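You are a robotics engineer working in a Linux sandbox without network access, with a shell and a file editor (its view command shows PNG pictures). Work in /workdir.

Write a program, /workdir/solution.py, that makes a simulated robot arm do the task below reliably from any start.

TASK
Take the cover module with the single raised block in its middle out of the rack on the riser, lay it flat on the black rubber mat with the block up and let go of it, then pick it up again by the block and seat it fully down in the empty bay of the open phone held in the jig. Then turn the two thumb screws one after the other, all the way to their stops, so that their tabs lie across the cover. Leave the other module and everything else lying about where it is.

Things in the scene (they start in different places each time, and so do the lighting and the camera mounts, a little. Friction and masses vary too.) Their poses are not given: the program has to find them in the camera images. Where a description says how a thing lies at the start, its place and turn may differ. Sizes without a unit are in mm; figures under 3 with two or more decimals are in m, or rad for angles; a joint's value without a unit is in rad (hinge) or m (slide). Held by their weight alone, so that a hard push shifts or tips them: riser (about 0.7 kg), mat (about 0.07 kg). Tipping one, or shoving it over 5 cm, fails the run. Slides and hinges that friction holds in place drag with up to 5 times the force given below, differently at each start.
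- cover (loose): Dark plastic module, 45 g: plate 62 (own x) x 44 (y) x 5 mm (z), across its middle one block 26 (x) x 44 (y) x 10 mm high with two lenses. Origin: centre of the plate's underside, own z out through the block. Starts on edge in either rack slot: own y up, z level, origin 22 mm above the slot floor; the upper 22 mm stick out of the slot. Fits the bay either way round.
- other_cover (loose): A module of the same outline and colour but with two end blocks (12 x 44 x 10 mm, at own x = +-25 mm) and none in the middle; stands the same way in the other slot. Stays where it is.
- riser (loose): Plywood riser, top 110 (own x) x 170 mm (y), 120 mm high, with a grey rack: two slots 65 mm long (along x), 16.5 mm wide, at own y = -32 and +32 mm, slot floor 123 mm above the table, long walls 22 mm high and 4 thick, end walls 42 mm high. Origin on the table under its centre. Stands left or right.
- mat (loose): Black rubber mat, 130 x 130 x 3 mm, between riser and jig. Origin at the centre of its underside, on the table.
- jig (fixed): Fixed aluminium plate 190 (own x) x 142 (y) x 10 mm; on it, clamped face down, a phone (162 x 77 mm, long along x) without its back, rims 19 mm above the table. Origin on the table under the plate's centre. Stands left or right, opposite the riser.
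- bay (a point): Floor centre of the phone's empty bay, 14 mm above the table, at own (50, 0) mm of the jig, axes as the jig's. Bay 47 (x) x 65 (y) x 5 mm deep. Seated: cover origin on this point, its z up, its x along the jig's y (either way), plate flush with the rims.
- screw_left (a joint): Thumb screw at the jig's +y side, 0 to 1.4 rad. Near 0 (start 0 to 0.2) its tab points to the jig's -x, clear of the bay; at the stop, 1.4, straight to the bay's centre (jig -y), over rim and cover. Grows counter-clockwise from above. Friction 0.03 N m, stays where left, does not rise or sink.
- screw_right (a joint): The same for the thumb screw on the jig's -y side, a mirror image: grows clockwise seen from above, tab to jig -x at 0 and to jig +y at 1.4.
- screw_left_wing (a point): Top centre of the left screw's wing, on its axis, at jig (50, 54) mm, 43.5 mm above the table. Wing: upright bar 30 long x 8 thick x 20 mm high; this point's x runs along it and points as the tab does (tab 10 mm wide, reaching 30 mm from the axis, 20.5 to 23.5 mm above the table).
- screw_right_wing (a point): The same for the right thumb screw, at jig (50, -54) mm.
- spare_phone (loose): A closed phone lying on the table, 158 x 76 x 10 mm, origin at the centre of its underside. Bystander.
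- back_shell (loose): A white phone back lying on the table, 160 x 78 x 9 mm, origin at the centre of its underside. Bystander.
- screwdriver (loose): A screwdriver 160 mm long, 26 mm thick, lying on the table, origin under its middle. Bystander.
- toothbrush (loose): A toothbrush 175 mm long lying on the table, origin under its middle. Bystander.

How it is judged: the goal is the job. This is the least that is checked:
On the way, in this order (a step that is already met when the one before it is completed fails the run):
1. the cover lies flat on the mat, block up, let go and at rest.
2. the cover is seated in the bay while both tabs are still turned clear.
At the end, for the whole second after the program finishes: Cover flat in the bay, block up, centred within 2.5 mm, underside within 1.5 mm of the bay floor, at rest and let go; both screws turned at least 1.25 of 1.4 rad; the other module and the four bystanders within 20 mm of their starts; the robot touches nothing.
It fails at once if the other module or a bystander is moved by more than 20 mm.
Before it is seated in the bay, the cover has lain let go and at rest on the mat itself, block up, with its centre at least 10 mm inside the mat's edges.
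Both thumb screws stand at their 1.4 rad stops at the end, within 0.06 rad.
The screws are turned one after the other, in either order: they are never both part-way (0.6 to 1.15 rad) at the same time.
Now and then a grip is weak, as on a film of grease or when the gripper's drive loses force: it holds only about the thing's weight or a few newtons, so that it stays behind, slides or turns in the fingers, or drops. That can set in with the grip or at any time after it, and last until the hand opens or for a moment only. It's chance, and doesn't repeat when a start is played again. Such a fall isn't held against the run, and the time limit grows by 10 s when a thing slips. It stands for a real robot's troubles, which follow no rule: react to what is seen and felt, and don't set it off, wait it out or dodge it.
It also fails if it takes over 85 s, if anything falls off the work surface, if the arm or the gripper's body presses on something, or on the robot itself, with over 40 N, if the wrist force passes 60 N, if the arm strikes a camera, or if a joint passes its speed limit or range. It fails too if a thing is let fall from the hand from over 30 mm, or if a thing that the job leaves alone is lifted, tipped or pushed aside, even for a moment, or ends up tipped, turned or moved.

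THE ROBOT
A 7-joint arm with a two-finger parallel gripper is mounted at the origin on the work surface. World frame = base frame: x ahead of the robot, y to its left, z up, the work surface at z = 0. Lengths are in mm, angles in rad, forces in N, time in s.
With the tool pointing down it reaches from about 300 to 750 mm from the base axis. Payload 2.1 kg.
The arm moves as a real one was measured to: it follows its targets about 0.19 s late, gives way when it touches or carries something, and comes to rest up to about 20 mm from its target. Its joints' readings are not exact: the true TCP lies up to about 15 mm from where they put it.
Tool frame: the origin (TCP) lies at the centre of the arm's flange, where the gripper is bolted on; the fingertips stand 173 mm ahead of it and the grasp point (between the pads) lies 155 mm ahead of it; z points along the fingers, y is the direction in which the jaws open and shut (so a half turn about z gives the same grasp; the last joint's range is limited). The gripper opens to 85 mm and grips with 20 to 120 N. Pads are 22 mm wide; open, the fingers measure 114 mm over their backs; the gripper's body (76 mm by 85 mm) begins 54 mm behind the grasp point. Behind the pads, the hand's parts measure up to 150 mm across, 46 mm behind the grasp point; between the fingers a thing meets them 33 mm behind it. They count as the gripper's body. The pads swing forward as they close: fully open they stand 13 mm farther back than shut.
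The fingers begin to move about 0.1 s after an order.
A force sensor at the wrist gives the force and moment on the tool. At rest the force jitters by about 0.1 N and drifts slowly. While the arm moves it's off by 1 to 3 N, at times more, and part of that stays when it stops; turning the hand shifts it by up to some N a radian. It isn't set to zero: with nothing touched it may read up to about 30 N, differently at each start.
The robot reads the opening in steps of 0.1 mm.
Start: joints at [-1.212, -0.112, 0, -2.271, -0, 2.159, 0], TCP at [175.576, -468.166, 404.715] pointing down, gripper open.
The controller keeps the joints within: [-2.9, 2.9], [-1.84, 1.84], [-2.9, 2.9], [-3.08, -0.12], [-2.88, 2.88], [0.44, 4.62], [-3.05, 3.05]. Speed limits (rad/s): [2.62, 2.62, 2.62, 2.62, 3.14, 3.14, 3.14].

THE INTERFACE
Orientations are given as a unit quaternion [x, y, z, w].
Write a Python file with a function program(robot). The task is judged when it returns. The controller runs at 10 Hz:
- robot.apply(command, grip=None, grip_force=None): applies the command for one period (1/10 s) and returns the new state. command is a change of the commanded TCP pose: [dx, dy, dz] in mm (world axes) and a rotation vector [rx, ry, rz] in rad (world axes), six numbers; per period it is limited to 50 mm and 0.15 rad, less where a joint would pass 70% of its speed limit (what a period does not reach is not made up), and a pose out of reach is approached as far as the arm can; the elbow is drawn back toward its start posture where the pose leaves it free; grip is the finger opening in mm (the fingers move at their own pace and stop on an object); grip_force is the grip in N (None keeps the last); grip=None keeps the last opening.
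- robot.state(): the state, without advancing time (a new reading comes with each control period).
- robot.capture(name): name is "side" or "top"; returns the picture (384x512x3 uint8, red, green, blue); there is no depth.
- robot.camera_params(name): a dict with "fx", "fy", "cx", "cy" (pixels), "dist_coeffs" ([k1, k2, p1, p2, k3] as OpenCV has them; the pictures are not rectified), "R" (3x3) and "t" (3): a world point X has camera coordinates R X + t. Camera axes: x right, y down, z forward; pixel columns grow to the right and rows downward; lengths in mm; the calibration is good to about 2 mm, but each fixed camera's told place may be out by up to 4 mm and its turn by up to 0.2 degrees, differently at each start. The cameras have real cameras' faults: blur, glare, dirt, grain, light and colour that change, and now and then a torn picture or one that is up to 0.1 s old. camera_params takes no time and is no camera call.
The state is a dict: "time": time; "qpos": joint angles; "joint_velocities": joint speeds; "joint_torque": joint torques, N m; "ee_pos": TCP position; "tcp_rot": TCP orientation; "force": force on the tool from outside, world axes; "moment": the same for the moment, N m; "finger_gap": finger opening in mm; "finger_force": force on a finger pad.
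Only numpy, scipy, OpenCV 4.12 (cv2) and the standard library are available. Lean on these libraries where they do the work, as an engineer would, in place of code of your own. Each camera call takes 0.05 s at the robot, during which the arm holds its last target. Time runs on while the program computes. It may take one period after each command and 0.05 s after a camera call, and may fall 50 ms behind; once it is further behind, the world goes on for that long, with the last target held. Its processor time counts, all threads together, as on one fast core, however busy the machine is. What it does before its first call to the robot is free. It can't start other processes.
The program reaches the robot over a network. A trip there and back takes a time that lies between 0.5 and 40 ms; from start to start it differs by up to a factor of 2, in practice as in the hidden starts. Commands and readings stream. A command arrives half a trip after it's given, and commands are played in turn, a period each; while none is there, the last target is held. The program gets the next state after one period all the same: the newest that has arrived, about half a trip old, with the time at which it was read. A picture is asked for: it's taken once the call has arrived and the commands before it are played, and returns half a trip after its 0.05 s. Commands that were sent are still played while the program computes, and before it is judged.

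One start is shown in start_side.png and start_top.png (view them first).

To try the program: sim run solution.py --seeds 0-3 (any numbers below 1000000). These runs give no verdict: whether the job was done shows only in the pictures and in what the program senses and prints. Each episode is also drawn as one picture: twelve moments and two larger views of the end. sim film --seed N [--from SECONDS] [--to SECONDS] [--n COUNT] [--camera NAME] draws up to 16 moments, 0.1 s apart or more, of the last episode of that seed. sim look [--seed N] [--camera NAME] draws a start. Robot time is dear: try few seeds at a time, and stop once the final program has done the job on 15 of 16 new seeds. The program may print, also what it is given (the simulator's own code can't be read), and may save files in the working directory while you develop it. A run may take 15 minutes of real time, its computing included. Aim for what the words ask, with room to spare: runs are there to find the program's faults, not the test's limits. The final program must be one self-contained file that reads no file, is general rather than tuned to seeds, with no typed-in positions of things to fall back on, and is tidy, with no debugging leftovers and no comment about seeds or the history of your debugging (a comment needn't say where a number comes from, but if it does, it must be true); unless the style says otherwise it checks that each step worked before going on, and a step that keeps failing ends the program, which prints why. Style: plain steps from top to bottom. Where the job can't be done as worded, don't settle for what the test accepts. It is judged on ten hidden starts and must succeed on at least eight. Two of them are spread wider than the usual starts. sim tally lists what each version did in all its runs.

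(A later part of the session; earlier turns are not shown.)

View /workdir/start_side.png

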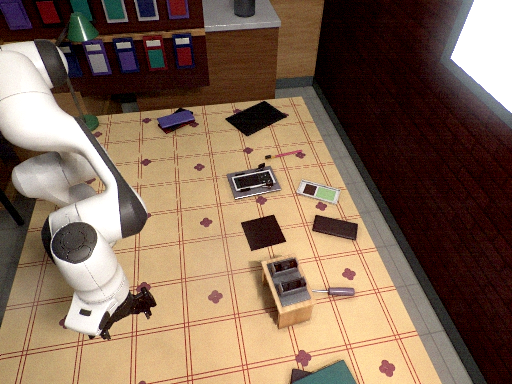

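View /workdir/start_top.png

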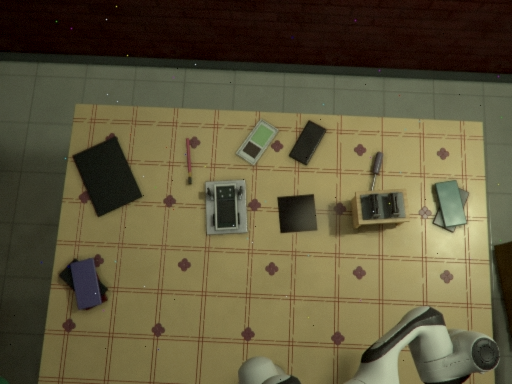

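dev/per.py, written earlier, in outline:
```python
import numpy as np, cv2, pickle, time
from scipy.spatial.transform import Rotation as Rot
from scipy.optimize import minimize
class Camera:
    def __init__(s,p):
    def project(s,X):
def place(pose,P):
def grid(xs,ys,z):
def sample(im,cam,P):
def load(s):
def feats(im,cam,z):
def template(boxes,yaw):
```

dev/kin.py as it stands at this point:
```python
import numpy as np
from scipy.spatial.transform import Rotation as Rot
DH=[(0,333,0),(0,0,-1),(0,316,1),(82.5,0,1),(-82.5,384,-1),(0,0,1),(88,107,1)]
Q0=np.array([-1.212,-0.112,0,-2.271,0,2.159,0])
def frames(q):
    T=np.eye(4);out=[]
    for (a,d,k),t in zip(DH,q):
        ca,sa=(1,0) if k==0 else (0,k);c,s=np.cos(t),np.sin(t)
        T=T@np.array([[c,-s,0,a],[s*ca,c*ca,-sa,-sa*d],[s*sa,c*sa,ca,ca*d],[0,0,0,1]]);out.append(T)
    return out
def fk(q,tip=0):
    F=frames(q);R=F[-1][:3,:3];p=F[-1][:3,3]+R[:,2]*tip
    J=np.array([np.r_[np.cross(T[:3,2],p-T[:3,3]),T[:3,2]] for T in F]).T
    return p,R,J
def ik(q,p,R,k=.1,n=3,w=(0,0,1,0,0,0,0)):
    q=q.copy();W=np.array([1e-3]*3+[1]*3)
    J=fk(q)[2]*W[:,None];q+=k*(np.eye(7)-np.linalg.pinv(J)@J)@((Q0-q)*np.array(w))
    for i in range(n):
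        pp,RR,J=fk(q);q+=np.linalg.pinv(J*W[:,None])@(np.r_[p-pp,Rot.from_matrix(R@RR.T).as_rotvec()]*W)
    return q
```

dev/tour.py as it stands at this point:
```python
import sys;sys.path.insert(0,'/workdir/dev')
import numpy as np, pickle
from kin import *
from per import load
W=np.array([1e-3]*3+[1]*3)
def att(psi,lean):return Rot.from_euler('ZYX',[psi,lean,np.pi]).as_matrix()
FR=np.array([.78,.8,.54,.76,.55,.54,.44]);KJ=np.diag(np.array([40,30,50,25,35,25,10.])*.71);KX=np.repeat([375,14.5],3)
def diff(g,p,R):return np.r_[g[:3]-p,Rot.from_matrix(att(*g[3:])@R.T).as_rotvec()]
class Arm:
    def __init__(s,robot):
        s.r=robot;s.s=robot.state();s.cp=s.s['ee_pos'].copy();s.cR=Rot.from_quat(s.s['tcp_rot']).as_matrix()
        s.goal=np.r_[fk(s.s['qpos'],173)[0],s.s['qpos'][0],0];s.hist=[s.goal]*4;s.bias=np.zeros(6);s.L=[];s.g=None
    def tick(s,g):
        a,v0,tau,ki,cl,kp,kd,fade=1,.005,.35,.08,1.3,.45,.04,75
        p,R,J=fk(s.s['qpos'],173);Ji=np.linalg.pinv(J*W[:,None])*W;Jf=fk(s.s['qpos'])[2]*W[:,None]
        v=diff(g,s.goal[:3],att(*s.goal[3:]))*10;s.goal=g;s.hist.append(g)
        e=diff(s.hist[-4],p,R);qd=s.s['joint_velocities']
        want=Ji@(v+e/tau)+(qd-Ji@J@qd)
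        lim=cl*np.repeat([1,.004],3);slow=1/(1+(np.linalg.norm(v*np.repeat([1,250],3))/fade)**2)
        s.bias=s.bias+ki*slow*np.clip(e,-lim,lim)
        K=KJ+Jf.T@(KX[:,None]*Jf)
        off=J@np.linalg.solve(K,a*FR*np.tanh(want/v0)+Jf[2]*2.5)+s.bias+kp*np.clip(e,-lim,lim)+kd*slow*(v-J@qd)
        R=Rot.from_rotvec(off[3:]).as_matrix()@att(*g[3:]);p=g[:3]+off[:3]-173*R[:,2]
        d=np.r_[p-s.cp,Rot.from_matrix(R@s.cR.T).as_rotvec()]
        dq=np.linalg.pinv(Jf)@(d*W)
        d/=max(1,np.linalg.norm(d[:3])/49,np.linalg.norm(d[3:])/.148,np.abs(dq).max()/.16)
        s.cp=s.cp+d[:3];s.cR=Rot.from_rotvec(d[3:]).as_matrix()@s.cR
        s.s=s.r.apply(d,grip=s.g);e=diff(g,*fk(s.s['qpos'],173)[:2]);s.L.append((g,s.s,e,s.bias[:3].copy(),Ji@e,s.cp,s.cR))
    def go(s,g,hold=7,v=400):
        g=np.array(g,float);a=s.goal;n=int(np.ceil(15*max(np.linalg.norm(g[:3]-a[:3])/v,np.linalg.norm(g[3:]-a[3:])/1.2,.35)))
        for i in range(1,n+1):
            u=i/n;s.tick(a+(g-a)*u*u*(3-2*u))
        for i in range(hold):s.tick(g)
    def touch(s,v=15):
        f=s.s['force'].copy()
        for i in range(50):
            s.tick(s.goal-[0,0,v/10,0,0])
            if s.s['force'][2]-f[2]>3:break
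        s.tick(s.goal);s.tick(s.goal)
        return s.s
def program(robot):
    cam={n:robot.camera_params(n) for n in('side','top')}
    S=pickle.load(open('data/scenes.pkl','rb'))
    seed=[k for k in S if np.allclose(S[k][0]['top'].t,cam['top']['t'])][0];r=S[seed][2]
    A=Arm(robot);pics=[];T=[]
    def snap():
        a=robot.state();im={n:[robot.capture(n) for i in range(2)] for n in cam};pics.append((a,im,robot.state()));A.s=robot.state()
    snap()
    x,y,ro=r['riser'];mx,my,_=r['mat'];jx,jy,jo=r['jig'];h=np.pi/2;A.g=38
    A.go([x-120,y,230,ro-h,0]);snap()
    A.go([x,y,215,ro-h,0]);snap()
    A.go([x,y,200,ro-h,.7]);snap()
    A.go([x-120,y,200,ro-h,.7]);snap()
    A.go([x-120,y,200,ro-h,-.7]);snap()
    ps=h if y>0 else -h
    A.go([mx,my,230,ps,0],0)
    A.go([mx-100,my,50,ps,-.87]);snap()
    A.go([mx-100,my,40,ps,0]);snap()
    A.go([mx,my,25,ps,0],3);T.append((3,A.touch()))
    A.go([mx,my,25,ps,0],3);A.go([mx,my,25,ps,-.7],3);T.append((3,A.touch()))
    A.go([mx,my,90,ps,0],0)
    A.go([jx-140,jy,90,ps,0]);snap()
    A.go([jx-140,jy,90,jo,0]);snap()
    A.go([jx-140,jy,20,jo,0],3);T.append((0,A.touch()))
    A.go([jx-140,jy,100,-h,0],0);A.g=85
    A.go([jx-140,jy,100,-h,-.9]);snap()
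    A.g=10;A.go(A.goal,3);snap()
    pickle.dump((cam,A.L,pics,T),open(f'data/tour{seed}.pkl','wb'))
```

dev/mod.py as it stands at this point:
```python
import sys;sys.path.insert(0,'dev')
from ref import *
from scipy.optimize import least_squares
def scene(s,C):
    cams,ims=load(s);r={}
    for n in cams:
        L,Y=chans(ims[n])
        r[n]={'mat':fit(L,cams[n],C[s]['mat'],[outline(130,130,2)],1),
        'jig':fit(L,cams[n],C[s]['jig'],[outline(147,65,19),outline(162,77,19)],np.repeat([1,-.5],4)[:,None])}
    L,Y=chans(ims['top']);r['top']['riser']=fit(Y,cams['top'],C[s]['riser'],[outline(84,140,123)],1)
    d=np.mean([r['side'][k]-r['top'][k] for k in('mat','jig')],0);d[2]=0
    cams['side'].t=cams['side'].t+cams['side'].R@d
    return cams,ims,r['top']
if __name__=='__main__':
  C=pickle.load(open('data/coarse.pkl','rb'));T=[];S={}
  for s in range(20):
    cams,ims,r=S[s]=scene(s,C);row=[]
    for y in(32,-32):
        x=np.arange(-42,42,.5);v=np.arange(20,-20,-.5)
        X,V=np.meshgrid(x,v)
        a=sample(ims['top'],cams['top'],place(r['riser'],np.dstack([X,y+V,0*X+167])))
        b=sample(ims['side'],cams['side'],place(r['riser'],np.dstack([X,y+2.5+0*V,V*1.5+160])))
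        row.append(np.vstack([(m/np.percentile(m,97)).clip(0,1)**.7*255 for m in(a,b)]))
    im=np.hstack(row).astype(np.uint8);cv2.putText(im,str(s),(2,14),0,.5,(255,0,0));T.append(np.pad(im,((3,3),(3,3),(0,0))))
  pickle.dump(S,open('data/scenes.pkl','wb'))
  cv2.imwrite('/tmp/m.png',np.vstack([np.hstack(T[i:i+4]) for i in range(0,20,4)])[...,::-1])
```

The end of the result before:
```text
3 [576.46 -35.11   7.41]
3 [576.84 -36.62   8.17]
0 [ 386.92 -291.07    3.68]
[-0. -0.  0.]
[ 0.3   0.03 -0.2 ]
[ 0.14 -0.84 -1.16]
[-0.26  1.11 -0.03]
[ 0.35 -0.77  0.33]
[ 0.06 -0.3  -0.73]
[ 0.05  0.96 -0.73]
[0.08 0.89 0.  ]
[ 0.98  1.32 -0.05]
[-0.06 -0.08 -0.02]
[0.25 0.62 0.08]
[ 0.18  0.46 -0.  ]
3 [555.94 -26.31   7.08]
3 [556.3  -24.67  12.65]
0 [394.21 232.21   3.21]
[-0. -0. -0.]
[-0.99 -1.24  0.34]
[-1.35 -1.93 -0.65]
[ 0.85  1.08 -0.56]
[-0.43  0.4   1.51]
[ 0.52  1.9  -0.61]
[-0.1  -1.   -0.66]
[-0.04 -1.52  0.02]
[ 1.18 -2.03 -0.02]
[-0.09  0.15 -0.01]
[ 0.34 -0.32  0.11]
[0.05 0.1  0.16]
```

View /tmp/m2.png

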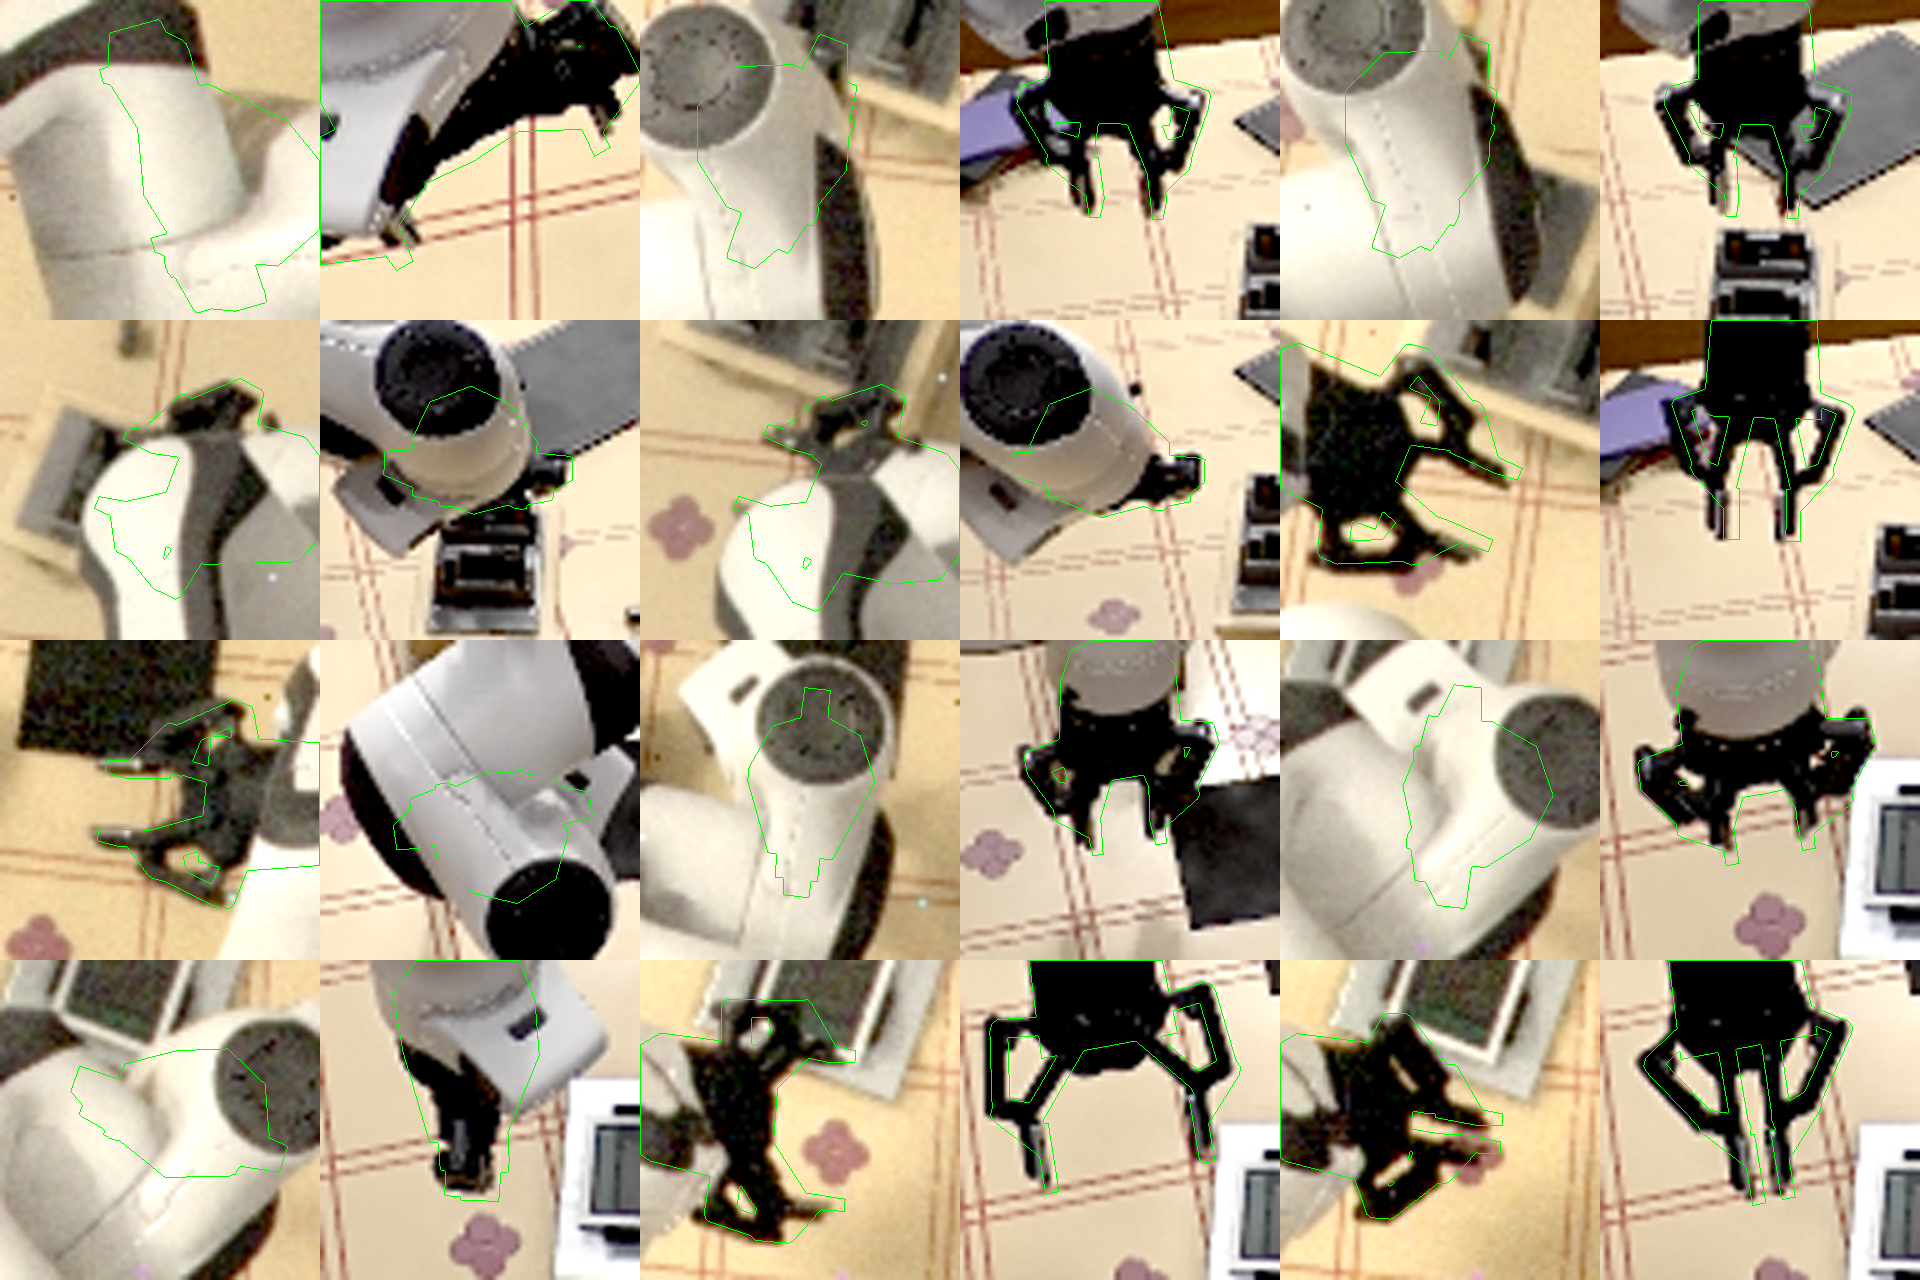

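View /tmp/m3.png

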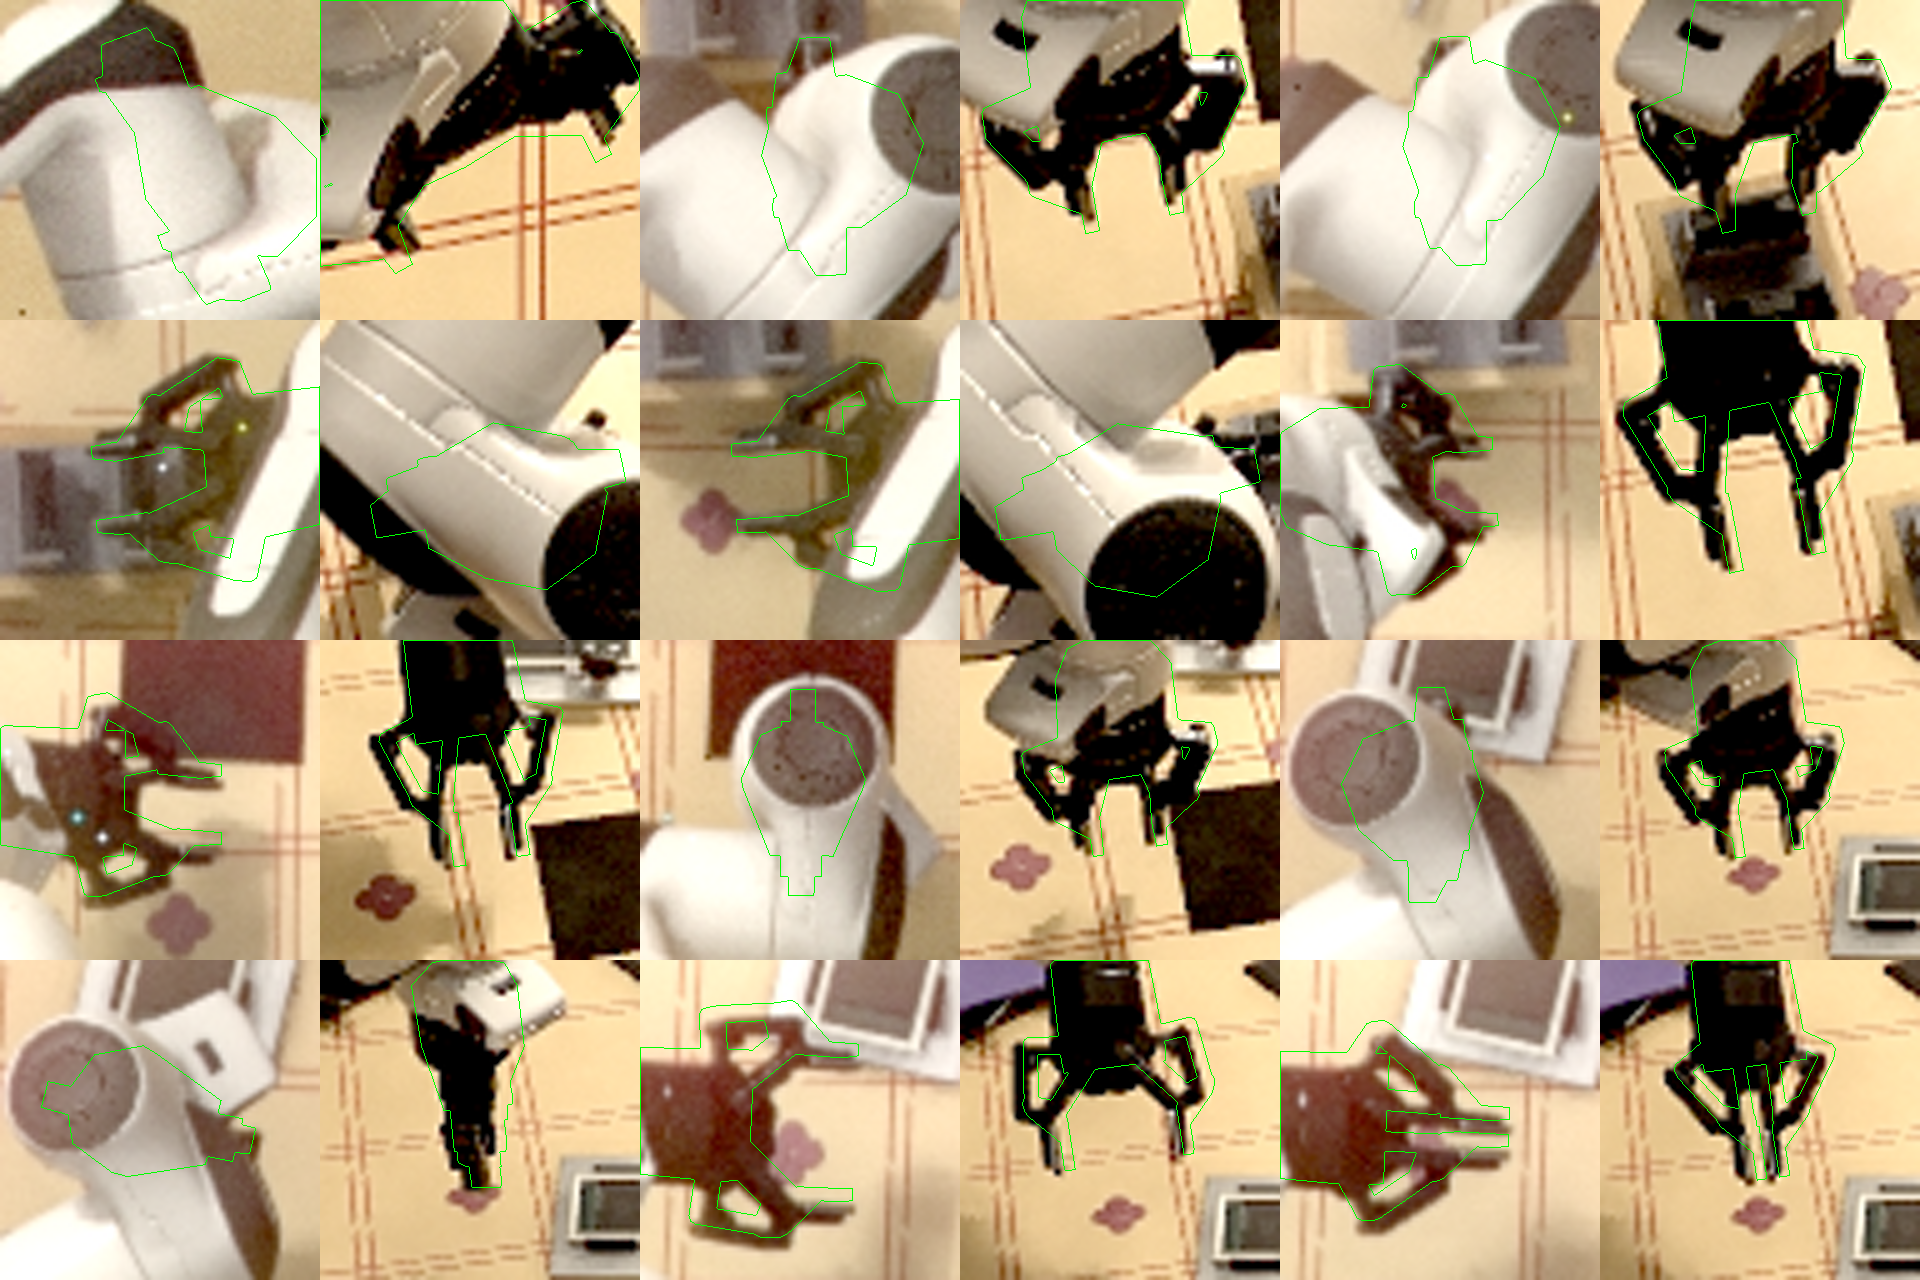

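```bash
cd /workdir; sim run dev/tour.py --seeds 10-11 | grep -v drawn;  sim run dev/tour.py --seeds 13 | grep -v drawn; cat > dev/hfit.py <<'E'
import sys;sys.path.insert(0,'dev')
from per import *
from kin import *
from scipy.optimize import least_squares
from scipy.ndimage import shift as ndshift
np.set_printoptions(suppress=True,linewidth=200,precision=2)
G0=dict(pw=11,pt=7.5,pi=0,tip=44.5,fw=13,fr=5,fy=2,kw=18,kt=5,cw=8,ct=5,dt=5,bw=25,by=40,bz=86,bt=25)
def parts(gap,G):
    g=gap/2;ky,kz=g+7.5,71.7+np.sqrt(57.5**2-(g-5.7)**2)
    cy,cz=ky+18,kz-6.5;el=np.array([cy-6.1,cz-47.3]);
    d=np.array([cy-30.6,cz-65.7]);L=np.hypot(*d);a=(31.7**2-47.7**2+L*L)/2/L;h=np.sqrt(max(31.7**2-a*a,0));el=np.array([30.6,65.7])+(a*d+h*np.array([d[1],-d[0]]))/L
    sq=np.array([[1,0],[.7,.7],[0,1],[-.7,.7],[-1,0],[-.7,-.7],[0,-1],[.7,-.7]])
    bar=lambda a,b,r:np.vstack([np.array(a)+sq*r,np.array(b)+sq*r])
    tip=kz+G['tip']
    prof=[(G['pw'],[(g+G['pi'],tip),(g+G['pt'],tip),(g+G['pi'],kz+5),(g+G['pt']+G['fy'],kz+5)]),
      (G['fw'],bar((ky,kz),(cy,cz),G['fr'])),
      (G['kw'],bar((13.2,71.7),(ky,kz),G['kt'])),(G['cw'],bar(el,(cy,cz),G['ct'])),(G['cw'],bar(el,(30.6,65.7),G['dt'])),(G['bw'],[(0,30),(37,30),(G['by'],70),(G['bt'],G['bz']),(0,G['bz'])])]
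    return [np.array([(x,s*y,z) for x in(-w,w) for y,z in P]) for w,P in prof for s in(-1,1)]
N=64
def sil(cam,p,R,gap,org,G,S=8):
    m=np.zeros((N*S,N*S),np.uint8)
    for P in parts(gap,G):
        uv=(cam.project(P@R.T+p)-org+.5)*S-.5
        cv2.fillConvexPoly(m,cv2.convexHull((uv*16).round().astype(np.int32)),255,cv2.LINE_8,4)
    return cv2.GaussianBlur(cv2.resize(m,(N,N),interpolation=cv2.INTER_AREA).astype(np.float32)/255,(0,0),.6)
class View:
    def __init__(v,cam,bg,im,q,gap):
        v.cam,v.q,v.gap=cam,q,gap;v.p,v.R,_=fk(q);v.org=(cam.project(v.p+v.R[:,2]*130)-N/2).round()
        cut=lambda a:cv2.getRectSubPix(a.mean(2).astype(np.float32),(N,N),tuple(v.org+(N-1)/2));v.I,v.B=cut(im),cut(bg);v.sh=np.zeros(2)
        v.prep(G0,True)
    def prep(v,G,coarse=False):
        a=sil(v.cam,v.p,v.R,v.gap,v.org-v.sh,G);m=np.zeros((N,N),np.uint8)
        P=np.array([(x,y,z) for x in(-20,20) for y,z in((-80,85),(80,85),(-55,182),(55,182))])@v.R.T+v.p
        cv2.fillConvexPoly(m,cv2.convexHull((v.cam.project(P)-v.org+v.sh).round().astype(np.int32)),1)
        v.m=(m>0)&(cv2.dilate(a,np.ones((7,7)))>.3)
        out=v.m&(a<.05);v.g=np.percentile((v.I/(v.B+1))[out],60);v.h=np.percentile(v.I[v.m&(a>.7)],25);v.sc=np.median(v.B[out])*v.g-v.h
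        if coarse:
            c=[(np.abs(v.res(np.roll(a,(j,i),(0,1)),np.roll(v.m,(j,i),(0,1)))).mean(),i,j) for i in range(-6,7) for j in range(-6,7)];v.sh=np.array(min(c)[1:],float);v.prep(G)
    def res(v,a,m):return ((v.I-a*v.h-(1-a)*v.g*v.B)/v.sc)[m]
    def fit(v,G):
        a=sil(v.cam,v.p,v.R,v.gap,v.org,G)
        r=least_squares(lambda s:v.res(ndshift(a,s[::-1],order=2),v.m),v.sh+.01,loss='soft_l1',f_scale=.2,diff_step=None,xtol=1e-3);v.sh=r.x;v.cost=np.abs(r.fun).mean();v.prep(G)
if __name__=='__main__':
  S=pickle.load(open('data/scenes.pkl','rb'));V=[];TT={}
  for seed in(2,3,10,11,13):
    cams,bg,r=S[seed];_,L,pics,T=pickle.load(open(f'data/tour{seed}.pkl','rb'));left=r['riser'][1]>0;TT[seed]=T
    use={'top':[5,6,10,11] if left else [3,4,6,10,11],'side':[1,2,5,7,8,10,11] if left else [1,5,6,7,8,10,11]}
    for k,n in enumerate(('side','top')):
        for i in use[n]:
            s,im,s2=pics[i];w=.3+.5*k;v=View(cams[n],bg[n],np.mean(im[n],0),s['qpos']*(1-w)+w*s2['qpos'],s['finger_gap']);v.tag=(seed,n,i);v.tq=s['joint_torque'];V.append(v)
  G=dict(G0)
  for it in range(4):
    for v in V:v.fit(G)
    f=lambda x:np.concatenate([v.res(sil(v.cam,v.p,v.R,v.gap,v.org-v.sh,dict(zip(G0,x))),v.m) for v in V]+[(x-list(G0.values()))*.15])
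    jac=lambda x:np.array([(f(x+d)-f(x-d))/1 for d in np.eye(len(x))*.5]).T
    r=least_squares(f,list(G.values()),jac,loss='soft_l1',f_scale=.2,max_nfev=4);G=dict(zip(G0,r.x.round(1).tolist()));print(G,r.cost)
  out=[]
  for v in V:
    v.fit(G);a=sil(v.cam,v.p,v.R,v.gap,v.org-v.sh,G);e=np.zeros((N,N));e[v.m]=v.res(a,v.m)
    o=cv2.resize(np.hstack([(v.I-v.h)/v.sc*200,128+e*128]).clip(0,255).astype(np.uint8),None,fx=2,fy=2);cv2.putText(o,f'{v.tag} {v.cost:.2f}',(2,10),0,.4,255);out.append(o)
  out+=[out[0]*0]*(-len(out)%7);cv2.imwrite('/tmp/m.png',np.vstack([np.hstack(out[i:i+7]) for i in range(0,len(out),7)]))
  pickle.dump(([(v.tag,v.cam,v.q,v.sh,v.cost,v.tq) for v in V],TT,G),open('data/hv.pkl','wb'))
E
python3 dev/hfit.py
```

View /tmp/m.png

```text
seed 10: ran (43.14 s, 1.87 s of it while the program computed)
  peaks (forces smoothed over 0.04 s; joint_speed as a share of its limit): {'wrist_N': 10.97, 'joint_speed': 0.67}
seed 11: ran (44.17 s, 2.48 s of it while the program computed)
  peaks (forces smoothed over 0.04 s; joint_speed as a share of its limit): {'wrist_N': 9.89, 'joint_speed': 0.66}
2 run
seed 13: ran (36.31 s, 0.15 s of it while the program computed)
  peaks (forces smoothed over 0.04 s; joint_speed as a share of its limit): {'wrist_N': 8.61, 'joint_speed': 0.53}
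1 run
{'pw': 7.5, 'pt': 10.2, 'pi': 0.6, 'tip': 41.4, 'fw': 7.1, 'fr': 5.4, 'fy': 4.2, 'kw': 13.8, 'kt': 5.4, 'cw': 12.7, 'ct': 5.1, 'dt': 0.6, 'bw': 12.0, 'by': 38.2, 'bz': 98.2, 'bt': 18.3} 933.505274402268
{'pw': 6.6, 'pt': 11.0, 'pi': 0.5, 'tip': 40.7, 'fw': 6.7, 'fr': 5.6, 'fy': 3.0, 'kw': 13.6, 'kt': 5.4, 'cw': 12.0, 'ct': 5.3, 'dt': 0.0, 'bw': 9.8, 'by': 39.2, 'bz': 99.4, 'bt': 18.4} 868.6545262716352
{'pw': 6.6, 'pt': 11.0, 'pi': 0.5, 'tip': 40.7, 'fw': 6.7, 'fr': 5.6, 'fy': 3.0, 'kw': 13.6, 'kt': 5.4, 'cw': 12.0, 'ct': 5.3, 'dt': 0.0, 'bw': 9.8, 'by': 39.2, 'bz': 99.4, 'bt': 18.4} 894.1494569333818
{'pw': 6.6, 'pt': 11.0, 'pi': 0.5, 'tip': 40.7, 'fw': 6.7, 'fr': 5.6, 'fy': 3.0, 'kw': 13.6, 'kt': 5.4, 'cw': 12.0, 'ct': 5.3, 'dt': 0.0, 'bw': 9.8, 'by': 39.2, 'bz': 99.4, 'bt': 18.4} 879.9999084088756
```

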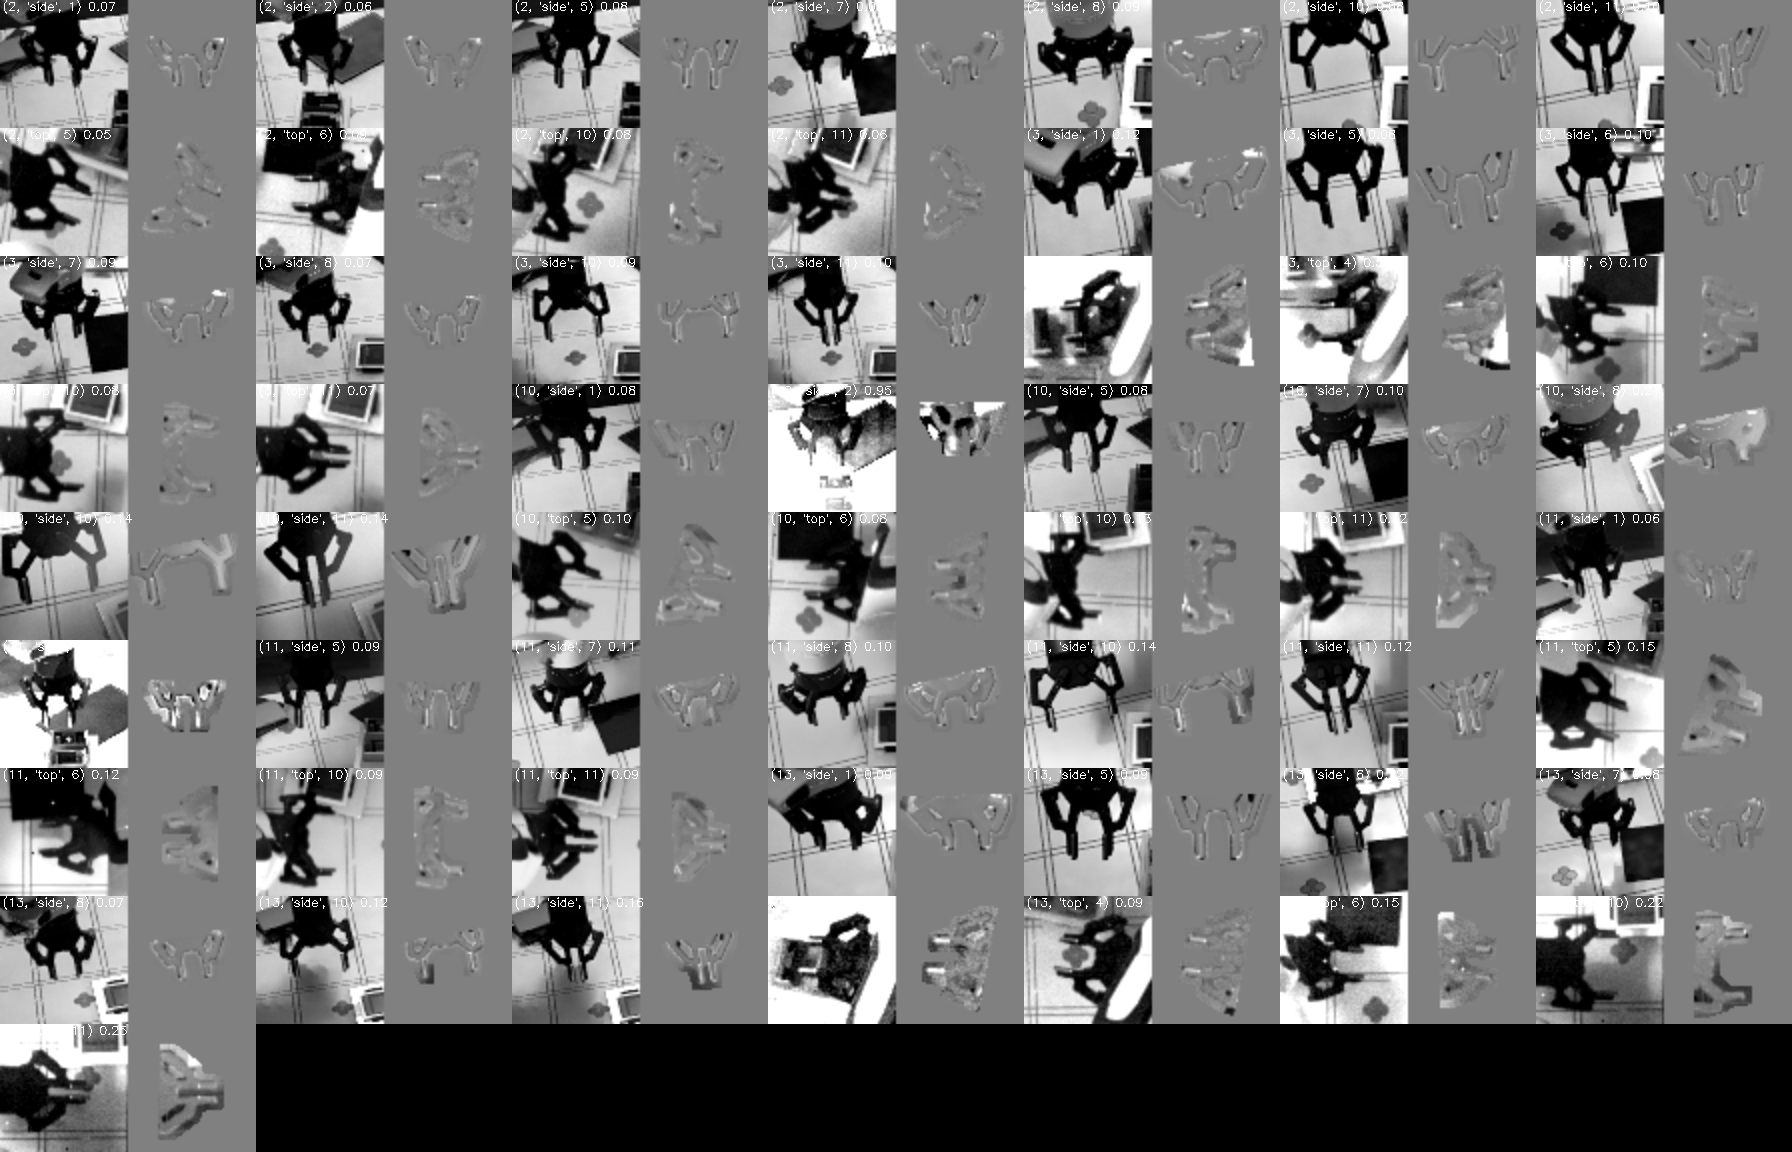

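```bash
cd /workdir; cat > dev/efit.py <<'E'
import sys;sys.path.insert(0,'dev')
from per import *
from kin import *
np.set_printoptions(suppress=True,linewidth=220,precision=2)
V,TT,G=pickle.load(open('data/hv.pkl','rb'));seeds=list(TT)
def run(comp,show):
    n=len(seeds)*11+1+7+7;A=[];b=[];tags=[]
    for tag,cam,q,sh,cost,tq in V:
        if cost>.3:continue
        p,R,J=fk(q,130);D=np.array([(cam.project(p+d)-cam.project(p-d))/2 for d in np.eye(3)]).T;sc=1/np.linalg.norm(D[0])
        H=np.zeros((2,n));k=seeds.index(tag[0])*11;H[:,k:k+7]=D@J[:3];H[:,k+7:k+9]=D[:,:2]
        if tag[1]=='side':H[:,k+9:k+11]=D[:,:2]
        H[:,-15]=D@R[:,2];H[:,-14:-7]=-D@J[:3]*tq;H[:,-7:]=D@J[:3];A+=list(H*sc);b+=list(sh*sc);tags+=[tag]*2
    for s in seeds:
        for z,st in TT[s]:
            p,R,J=fk(st['qpos'],172);H=np.zeros(n);k=seeds.index(s)*11;H[k:k+7]=J[2];H[-14:-7]=-J[2]*st['joint_torque'];H[-7:]=J[2];A.append(H);b.append(z-(p[2]-11*abs(R[2,0])));tags.append((s,'touch'))
    sg=np.r_[np.tile([.01]*7+[4,4,1,1],len(seeds)),3,np.array([1]*4+[3]*3)*comp[0],[comp[1]]*7]
    A=np.array(A);b=np.array(b);x=np.linalg.lstsq(np.vstack([A/.7,np.diag(1/sg)]),np.r_[b/.7,np.zeros(n)],rcond=None)[0];e=b-A@x
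    print(comp,'rms',e.std(),'zbias',x[-15],'comp',x[-14:-7]*1e3,'common',x[-7:]*1e3)
    for i,s in enumerate(seeds):print(s,x[i*11:i*11+7]*1e3,x[i*11+7:i*11+11])
    if show:
        for s in seeds:
          for c in('side','top','touch'):
            m=[t[0]==s and t[1]==c for t in tags];print(s,c,b[m].round(1),'\n      ',e[m].round(1))
run((1e-9,1e-9),1);run((1e-3,1e-9),0);run((1e-3,.01),0)
E
python3 dev/efit.py
```

```text
(1e-09, 1e-09) rms 0.41080800876776546 zbias -0.07102097323396894 comp [ 0.  0.  0. -0.  0.  0.  0.] common [ 0. -0.  0. -0.  0.  0.  0.]
2 [-8.32  3.48 14.02 -3.53 15.42 -5.46 -0.  ] [ 0.02  0.39 -0.57  0.  ]
3 [ 5.55 -0.78  1.08 -9.84 18.46 -8.9   0.  ] [-0.08 -2.78  0.52 -0.03]
10 [-4.92  2.43 11.32 -4.13 16.07 -8.52 -0.  ] [-4.51  3.15 -1.4   0.23]
11 [-4.77  3.03 14.05 -4.63 14.99 -3.86  0.  ] [-6.55 -0.77 -1.32  0.01]
13 [ 8.2   2.42 -0.28 -5.2  15.41 -6.27  0.  ] [3.29 2.76 2.08 0.55]
2 side [-5.1  2.  -6.1  0.6 -7.1  1.9 -4.8 -0.3 -2.1 -3.1 -3.8 -0.7 -3.8 -0.1] 
       [-0.3 -0.2 -0.  -0.1 -0.   0.2  0.2  0.1 -0.2 -0.2  0.  -0.2  0.   0.3]
2 top [-3.1  6.3 -6.5 -1.1 -4.4  2.6 -4.   3.1] 
       [ 0.1 -0.2  0.3 -0.1 -0.4 -0.2 -0.   0.2]
2 touch [-4.4  1.9 -3.6] 
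       [-0.4  0.8 -0.3]
3 side [-1.5 -1.8 -3.9  2.5 -7.3  3.6 -6.2  2.2 -6.6  5.6 -8.3  6.5 -7.9  6.9] 
       [-0.5 -0.4 -0.  -0.5  0.3 -0.5  0.4 -0.4  0.2 -0.2 -0.3  1.   0.2  1.3]
3 top [2.2 8.7 3.5 9.7 3.9 9.6] 
       [ 0.5 -0.2 -0.4  0.2  0.   0.2]
3 touch [-4.1 -2.6 -3.2] 
       [-0.3  0.8  0.1]
10 side [-12.1   0.9 -14.1   0.9 -11.3  -1.   -7.6  -4.7  -9.5  -1.7  -9.2  -1.5] 
       [-0.4 -0.4 -0.5  0.   0.3  0.  -0.1  0.1 -0.2 -0.1  0.2  0.2]
10 top [ -5.2  11.2 -10.1   4.2  -5.7   7.5  -6.2   7.6] 
       [ 0.5 -0.6  0.1 -0.1 -0.   0.  -0.5  0.1]
10 touch [-4.1  1.8 -3.3] 
       [-0.5  0.8 -0.3]
11 side [-14.8   2.9 -16.2   3.3 -12.6   1.4  -9.6  -0.3 -11.5   2.  -11.3   2.7] 
       [-0.6 -0.4 -0.9 -0.7  0.5 -0.1 -0.  -0.1  0.1  0.3  0.3  0.8]
11 top [-1.8 13.4 -7.1  7.6 -3.9 10.8 -3.7 10.8] 
       [ 0.9 -1.   0.1  0.  -0.5  0.3 -0.3  0.3]
11 touch [-4.8  1.6 -3.2] 
       [-0.6  0.4 -0.2]
13 side [ 5.2 -7.2  2.1 -4.2 -2.1 -1.6 -0.6 -3.3 -0.3 -0.3 -2.7 -0.2 -2.1  1. ] 
       [ 0.3 -0.5 -0.   0.  -0.2  0.4  0.1 -0.2  0.6 -0.5 -0.2 -0.4  0.3  0.7]
13 top [-10.8  -4.8 -10.5  -5.9  -5.4   3.4  -2.5   5.   -1.6   5.3] 
       [ 0.3  0.3 -0.4  0.1 -0.6 -0.3 -0.   0.2  0.9  0.6]
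13 touch [-4.1 -2.7 -3.2] 
       [-0.4  0.7  0. ]
(0.001, 1e-09) rms 0.3864872485748302 zbias 0.10163872941329596 comp [-0.09  0.04 -0.23 -0.05  3.11  0.63 -0.  ] common [-0. -0.  0. -0.  0. -0.  0.]
2 [-7.16  2.23 13.46 -3.87 15.9  -4.43 -0.  ] [-0.27  0.05 -0.53  0.04]
3 [ 5.56 -1.61  0.86 -9.38 19.93 -8.37 -0.  ] [-0.55 -2.82  0.53  0.09]
10 [-4.34  1.23 11.3  -4.47 16.14 -7.74 -0.  ] [-4.81  2.93 -1.36  0.2 ]
11 [-2.6   1.47 12.45 -5.13 15.   -2.82 -0.  ] [-6.74 -1.15 -1.33 -0.  ]
13 [ 7.39  1.13  0.65 -5.15 17.61 -6.74 -0.  ] [3.29 2.79 2.02 0.49]
(0.001, 0.01) rms 0.38036454648986123 zbias -0.02737876449757526 comp [-0.22  0.06 -0.21 -0.12  3.09  0.77  0.  ] common [-1.52 -0.04  7.71 -5.85 14.7  -5.71  0.  ]
2 [-6.52  1.36  6.71  0.34  1.97  0.88 -0.  ] [-0.03 -0.15 -0.49 -0.03]
3 [ 4.64 -2.52 -4.88 -4.54  6.28 -4.2  -0.  ] [-0.27 -2.69  0.5  -0.09]
10 [-4.32  0.46  5.15 -0.19  2.27 -2.24 -0.  ] [-4.6   2.73 -1.34  0.16]
11 [-1.57  0.43  5.49 -1.18  0.97  2.51  0.  ] [-6.4  -1.35 -1.31 -0.08]
13 [ 6.25  0.22 -4.76 -0.29  3.21 -2.67 -0.  ] [3.42 2.92 2.08 0.29]
```

```bash
cd /workdir; cat > dev/efit2.py <<'E'
import sys;sys.path.insert(0,'dev')
from per import *
from kin import *
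np.set_printoptions(suppress=True,linewidth=220,precision=2)
V,TT,G=pickle.load(open('data/hv.pkl','rb'));seeds=list(TT)
def run(name,basis,sgb,show=0):
    nb=len(sgb);n=len(seeds)*6+nb;A=[];b=[];tags=[]
    for tag,cam,q,sh,cost,tq in V:
        if cost>.3:continue
        p,R,J=fk(q,130);D=np.array([(cam.project(p+d)-cam.project(p-d))/2 for d in np.eye(3)]).T;sc=1/np.linalg.norm(D[0])
        H=np.zeros((2,n));k=seeds.index(tag[0])*6;H[:,k:k+2]=D[:,:2];H[:,k+2]=D@[-p[1],p[0]-500,0]/300
        if tag[1]=='side':H[:,k+3:k+5]=D[:,:2];H[:,k+5]=D@[-p[1],p[0]-500,0]/300
        H[:,-nb:]=D@basis(q,J[:3],tq,R);A+=list(H*sc);b+=list(sh*sc);tags+=[tag]*2
    for s in seeds:
        for z,st in TT[s]:
            p,R,J=fk(st['qpos'],172);H=np.zeros(n);H[-nb:]=basis(st['qpos'],J[:3],st['joint_torque'],R)[2];A.append(H);b.append(z-(p[2]-11*abs(R[2,0])));tags.append((s,'touch'))
    sg=np.r_[np.tile([4,4,.7,1,1,1],len(seeds)),sgb]
    A=np.array(A);b=np.array(b);x=np.linalg.lstsq(np.vstack([A/.5,np.diag(1/sg)]),np.r_[b/.5,np.zeros(n)],rcond=None)[0];e=b-A@x
    print(name,'rms',e.std().round(3),x[-nb:]*1e3)
    if show:
        for i,s in enumerate(seeds):
          print(x[i*6:i*6+6])
          for c in('side','top','touch'):
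            m=[t[0]==s and t[1]==c for t in tags];print(s,c,e[m].round(1))
run('const',lambda q,J,t,R:J,[.02]*7,1)
run('const+lin',lambda q,J,t,R:np.c_[J,J*(q-Q0*[0,1,1,1,1,1,1])],[.02]*14)
run('const+comp',lambda q,J,t,R:np.c_[J,-J*t],[.02]*7+[.002]*7)
run('const+tool',lambda q,J,t,R:np.c_[J,R/1e3*1e3],[.02]*7+[3]*3,1)
E
python3 dev/efit2.py
```

```text
const rms 0.512 [-1.73  2.05  7.55 -4.74 16.88 -8.18 -0.  ]
[ 0.83  0.6  -0.23 -0.51 -0.22  0.14]
2 side [-0.1 -0.   0.  -0.5 -0.1  0.1  0.2  0.1 -0.2  0.4  0.  -0.3  0.   0.2]
2 top [-0.1 -0.1  0.9  0.4 -0.6 -0.4 -0.3  0. ]
2 touch [-0.7  1.2 -0.4]
[-1.73 -3.58 -0.01  0.45  0.65  0.01]
3 side [-0.2 -1.5 -0.1 -0.9  0.  -0.1 -0.2 -0.3  0.   0.7  0.1  1.1  0.5  1.5]
3 top [ 0.3  0.2 -0.3  0.   0.2 -0. ]
3 touch [-0.7  1.6 -0.2]
[-4.18  3.29 -0.12 -1.62  0.42  0.44]
10 side [-0.2 -0.3 -0.3 -0.2  0.3 -0.1 -0.2  0.2 -0.2 -0.1  0.2  0.2]
10 top [ 0.3 -0.3 -0.1  0.1  0.2 -0.1 -0.3 -0. ]
10 touch [-0.6  1.3 -0.3]
[-5.87  1.1  -0.09 -1.23 -0.03  1.28]
11 side [-0.3 -0.7 -0.3 -0.4  0.5 -0.2 -0.1  0.3 -0.2  0.   0.1  0.6]
11 top [ 1.  -0.1  0.8  0.5 -1.  -0.3 -0.8 -0.2]
11 touch [-0.9  1.  -0.2]
[3.38 3.57 0.19 2.38 0.76 0.17]
13 side [ 0.4 -0.4  0.2 -0.3 -0.2  0.7 -0.1  0.2  0.2 -0.2 -0.2 -0.6  0.3  0.5]
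13 top [ 0.3  0.4 -0.1  0.1 -0.5 -0.4 -0.2  0.1  0.7  0.4]
13 touch [-0.7  1.6 -0.1]
const+lin rms 0.456 [ -2.36   3.99   7.62  -3.54  16.63 -10.31   0.    -0.6   -2.84   4.14  -1.32  -3.96  -0.58  -0.  ]
const+comp rms 0.447 [ -0.94  -2.6    7.36 -10.07  17.41  -8.31  -0.    -1.35   0.1   -0.39  -0.25   3.04   1.08   0.  ]
const+tool rms 0.486 [   -2.56     4.45     8.49    -3.64    17.11   -12.53    -0.    -211.76    89.17 -1225.9 ]
[ 1.3   0.4  -0.16 -0.31 -0.44  0.07]
2 side [ 0.   0.2  0.1 -0.6 -0.3  0.3  0.4 -0.2 -0.2  0.4 -0.1 -0.3 -0.   0.3]
2 top [ 0.1 -0.1  0.6  0.5 -0.6 -0.4 -0.2 -0. ]
2 touch [-0.5  0.9 -0.4]
[-1.08 -3.92 -0.01  0.57  0.46  0.01]
3 side [-0.3 -1.1 -0.  -0.9 -0.1 -0.1  0.1 -0.4  0.1  0.4 -0.1  1.1  0.4  1.4]
3 top [ 0.3  0.2 -0.3  0.   0.1 -0. ]
3 touch [-0.6  1.6 -0.2]
[-3.75  3.08 -0.12 -1.42  0.12  0.39]
10 side [-0.1 -0.1 -0.4 -0.1  0.5 -0.5 -0.2  0.2 -0.3  0.1  0.1  0.3]
10 top [ 0.5 -0.3 -0.5  0.2  0.3 -0.1 -0.3 -0.1]
10 touch [-0.5  0.9 -0.5]
[-5.38  0.88 -0.02 -1.07 -0.19  1.27]
11 side [-0.2 -0.7 -0.4 -0.3  0.7 -0.6 -0.   0.3 -0.3  0.2 -0.   0.8]
11 top [ 1.  -0.2  0.4  0.5 -0.9 -0.3 -0.7 -0.2]
11 touch [-0.7  0.7 -0.3]
[3.95 3.27 0.11 2.52 0.49 0.2 ]
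13 side [ 0.3 -0.   0.2 -0.1 -0.3  0.7  0.2 -0.1  0.3 -0.7 -0.4 -0.6  0.2  0.4]
13 top [ 0.2  0.4 -0.2  0.2 -0.5 -0.5 -0.2  0.1  0.7  0.4]
13 touch [-0.6  1.6 -0.2]
```

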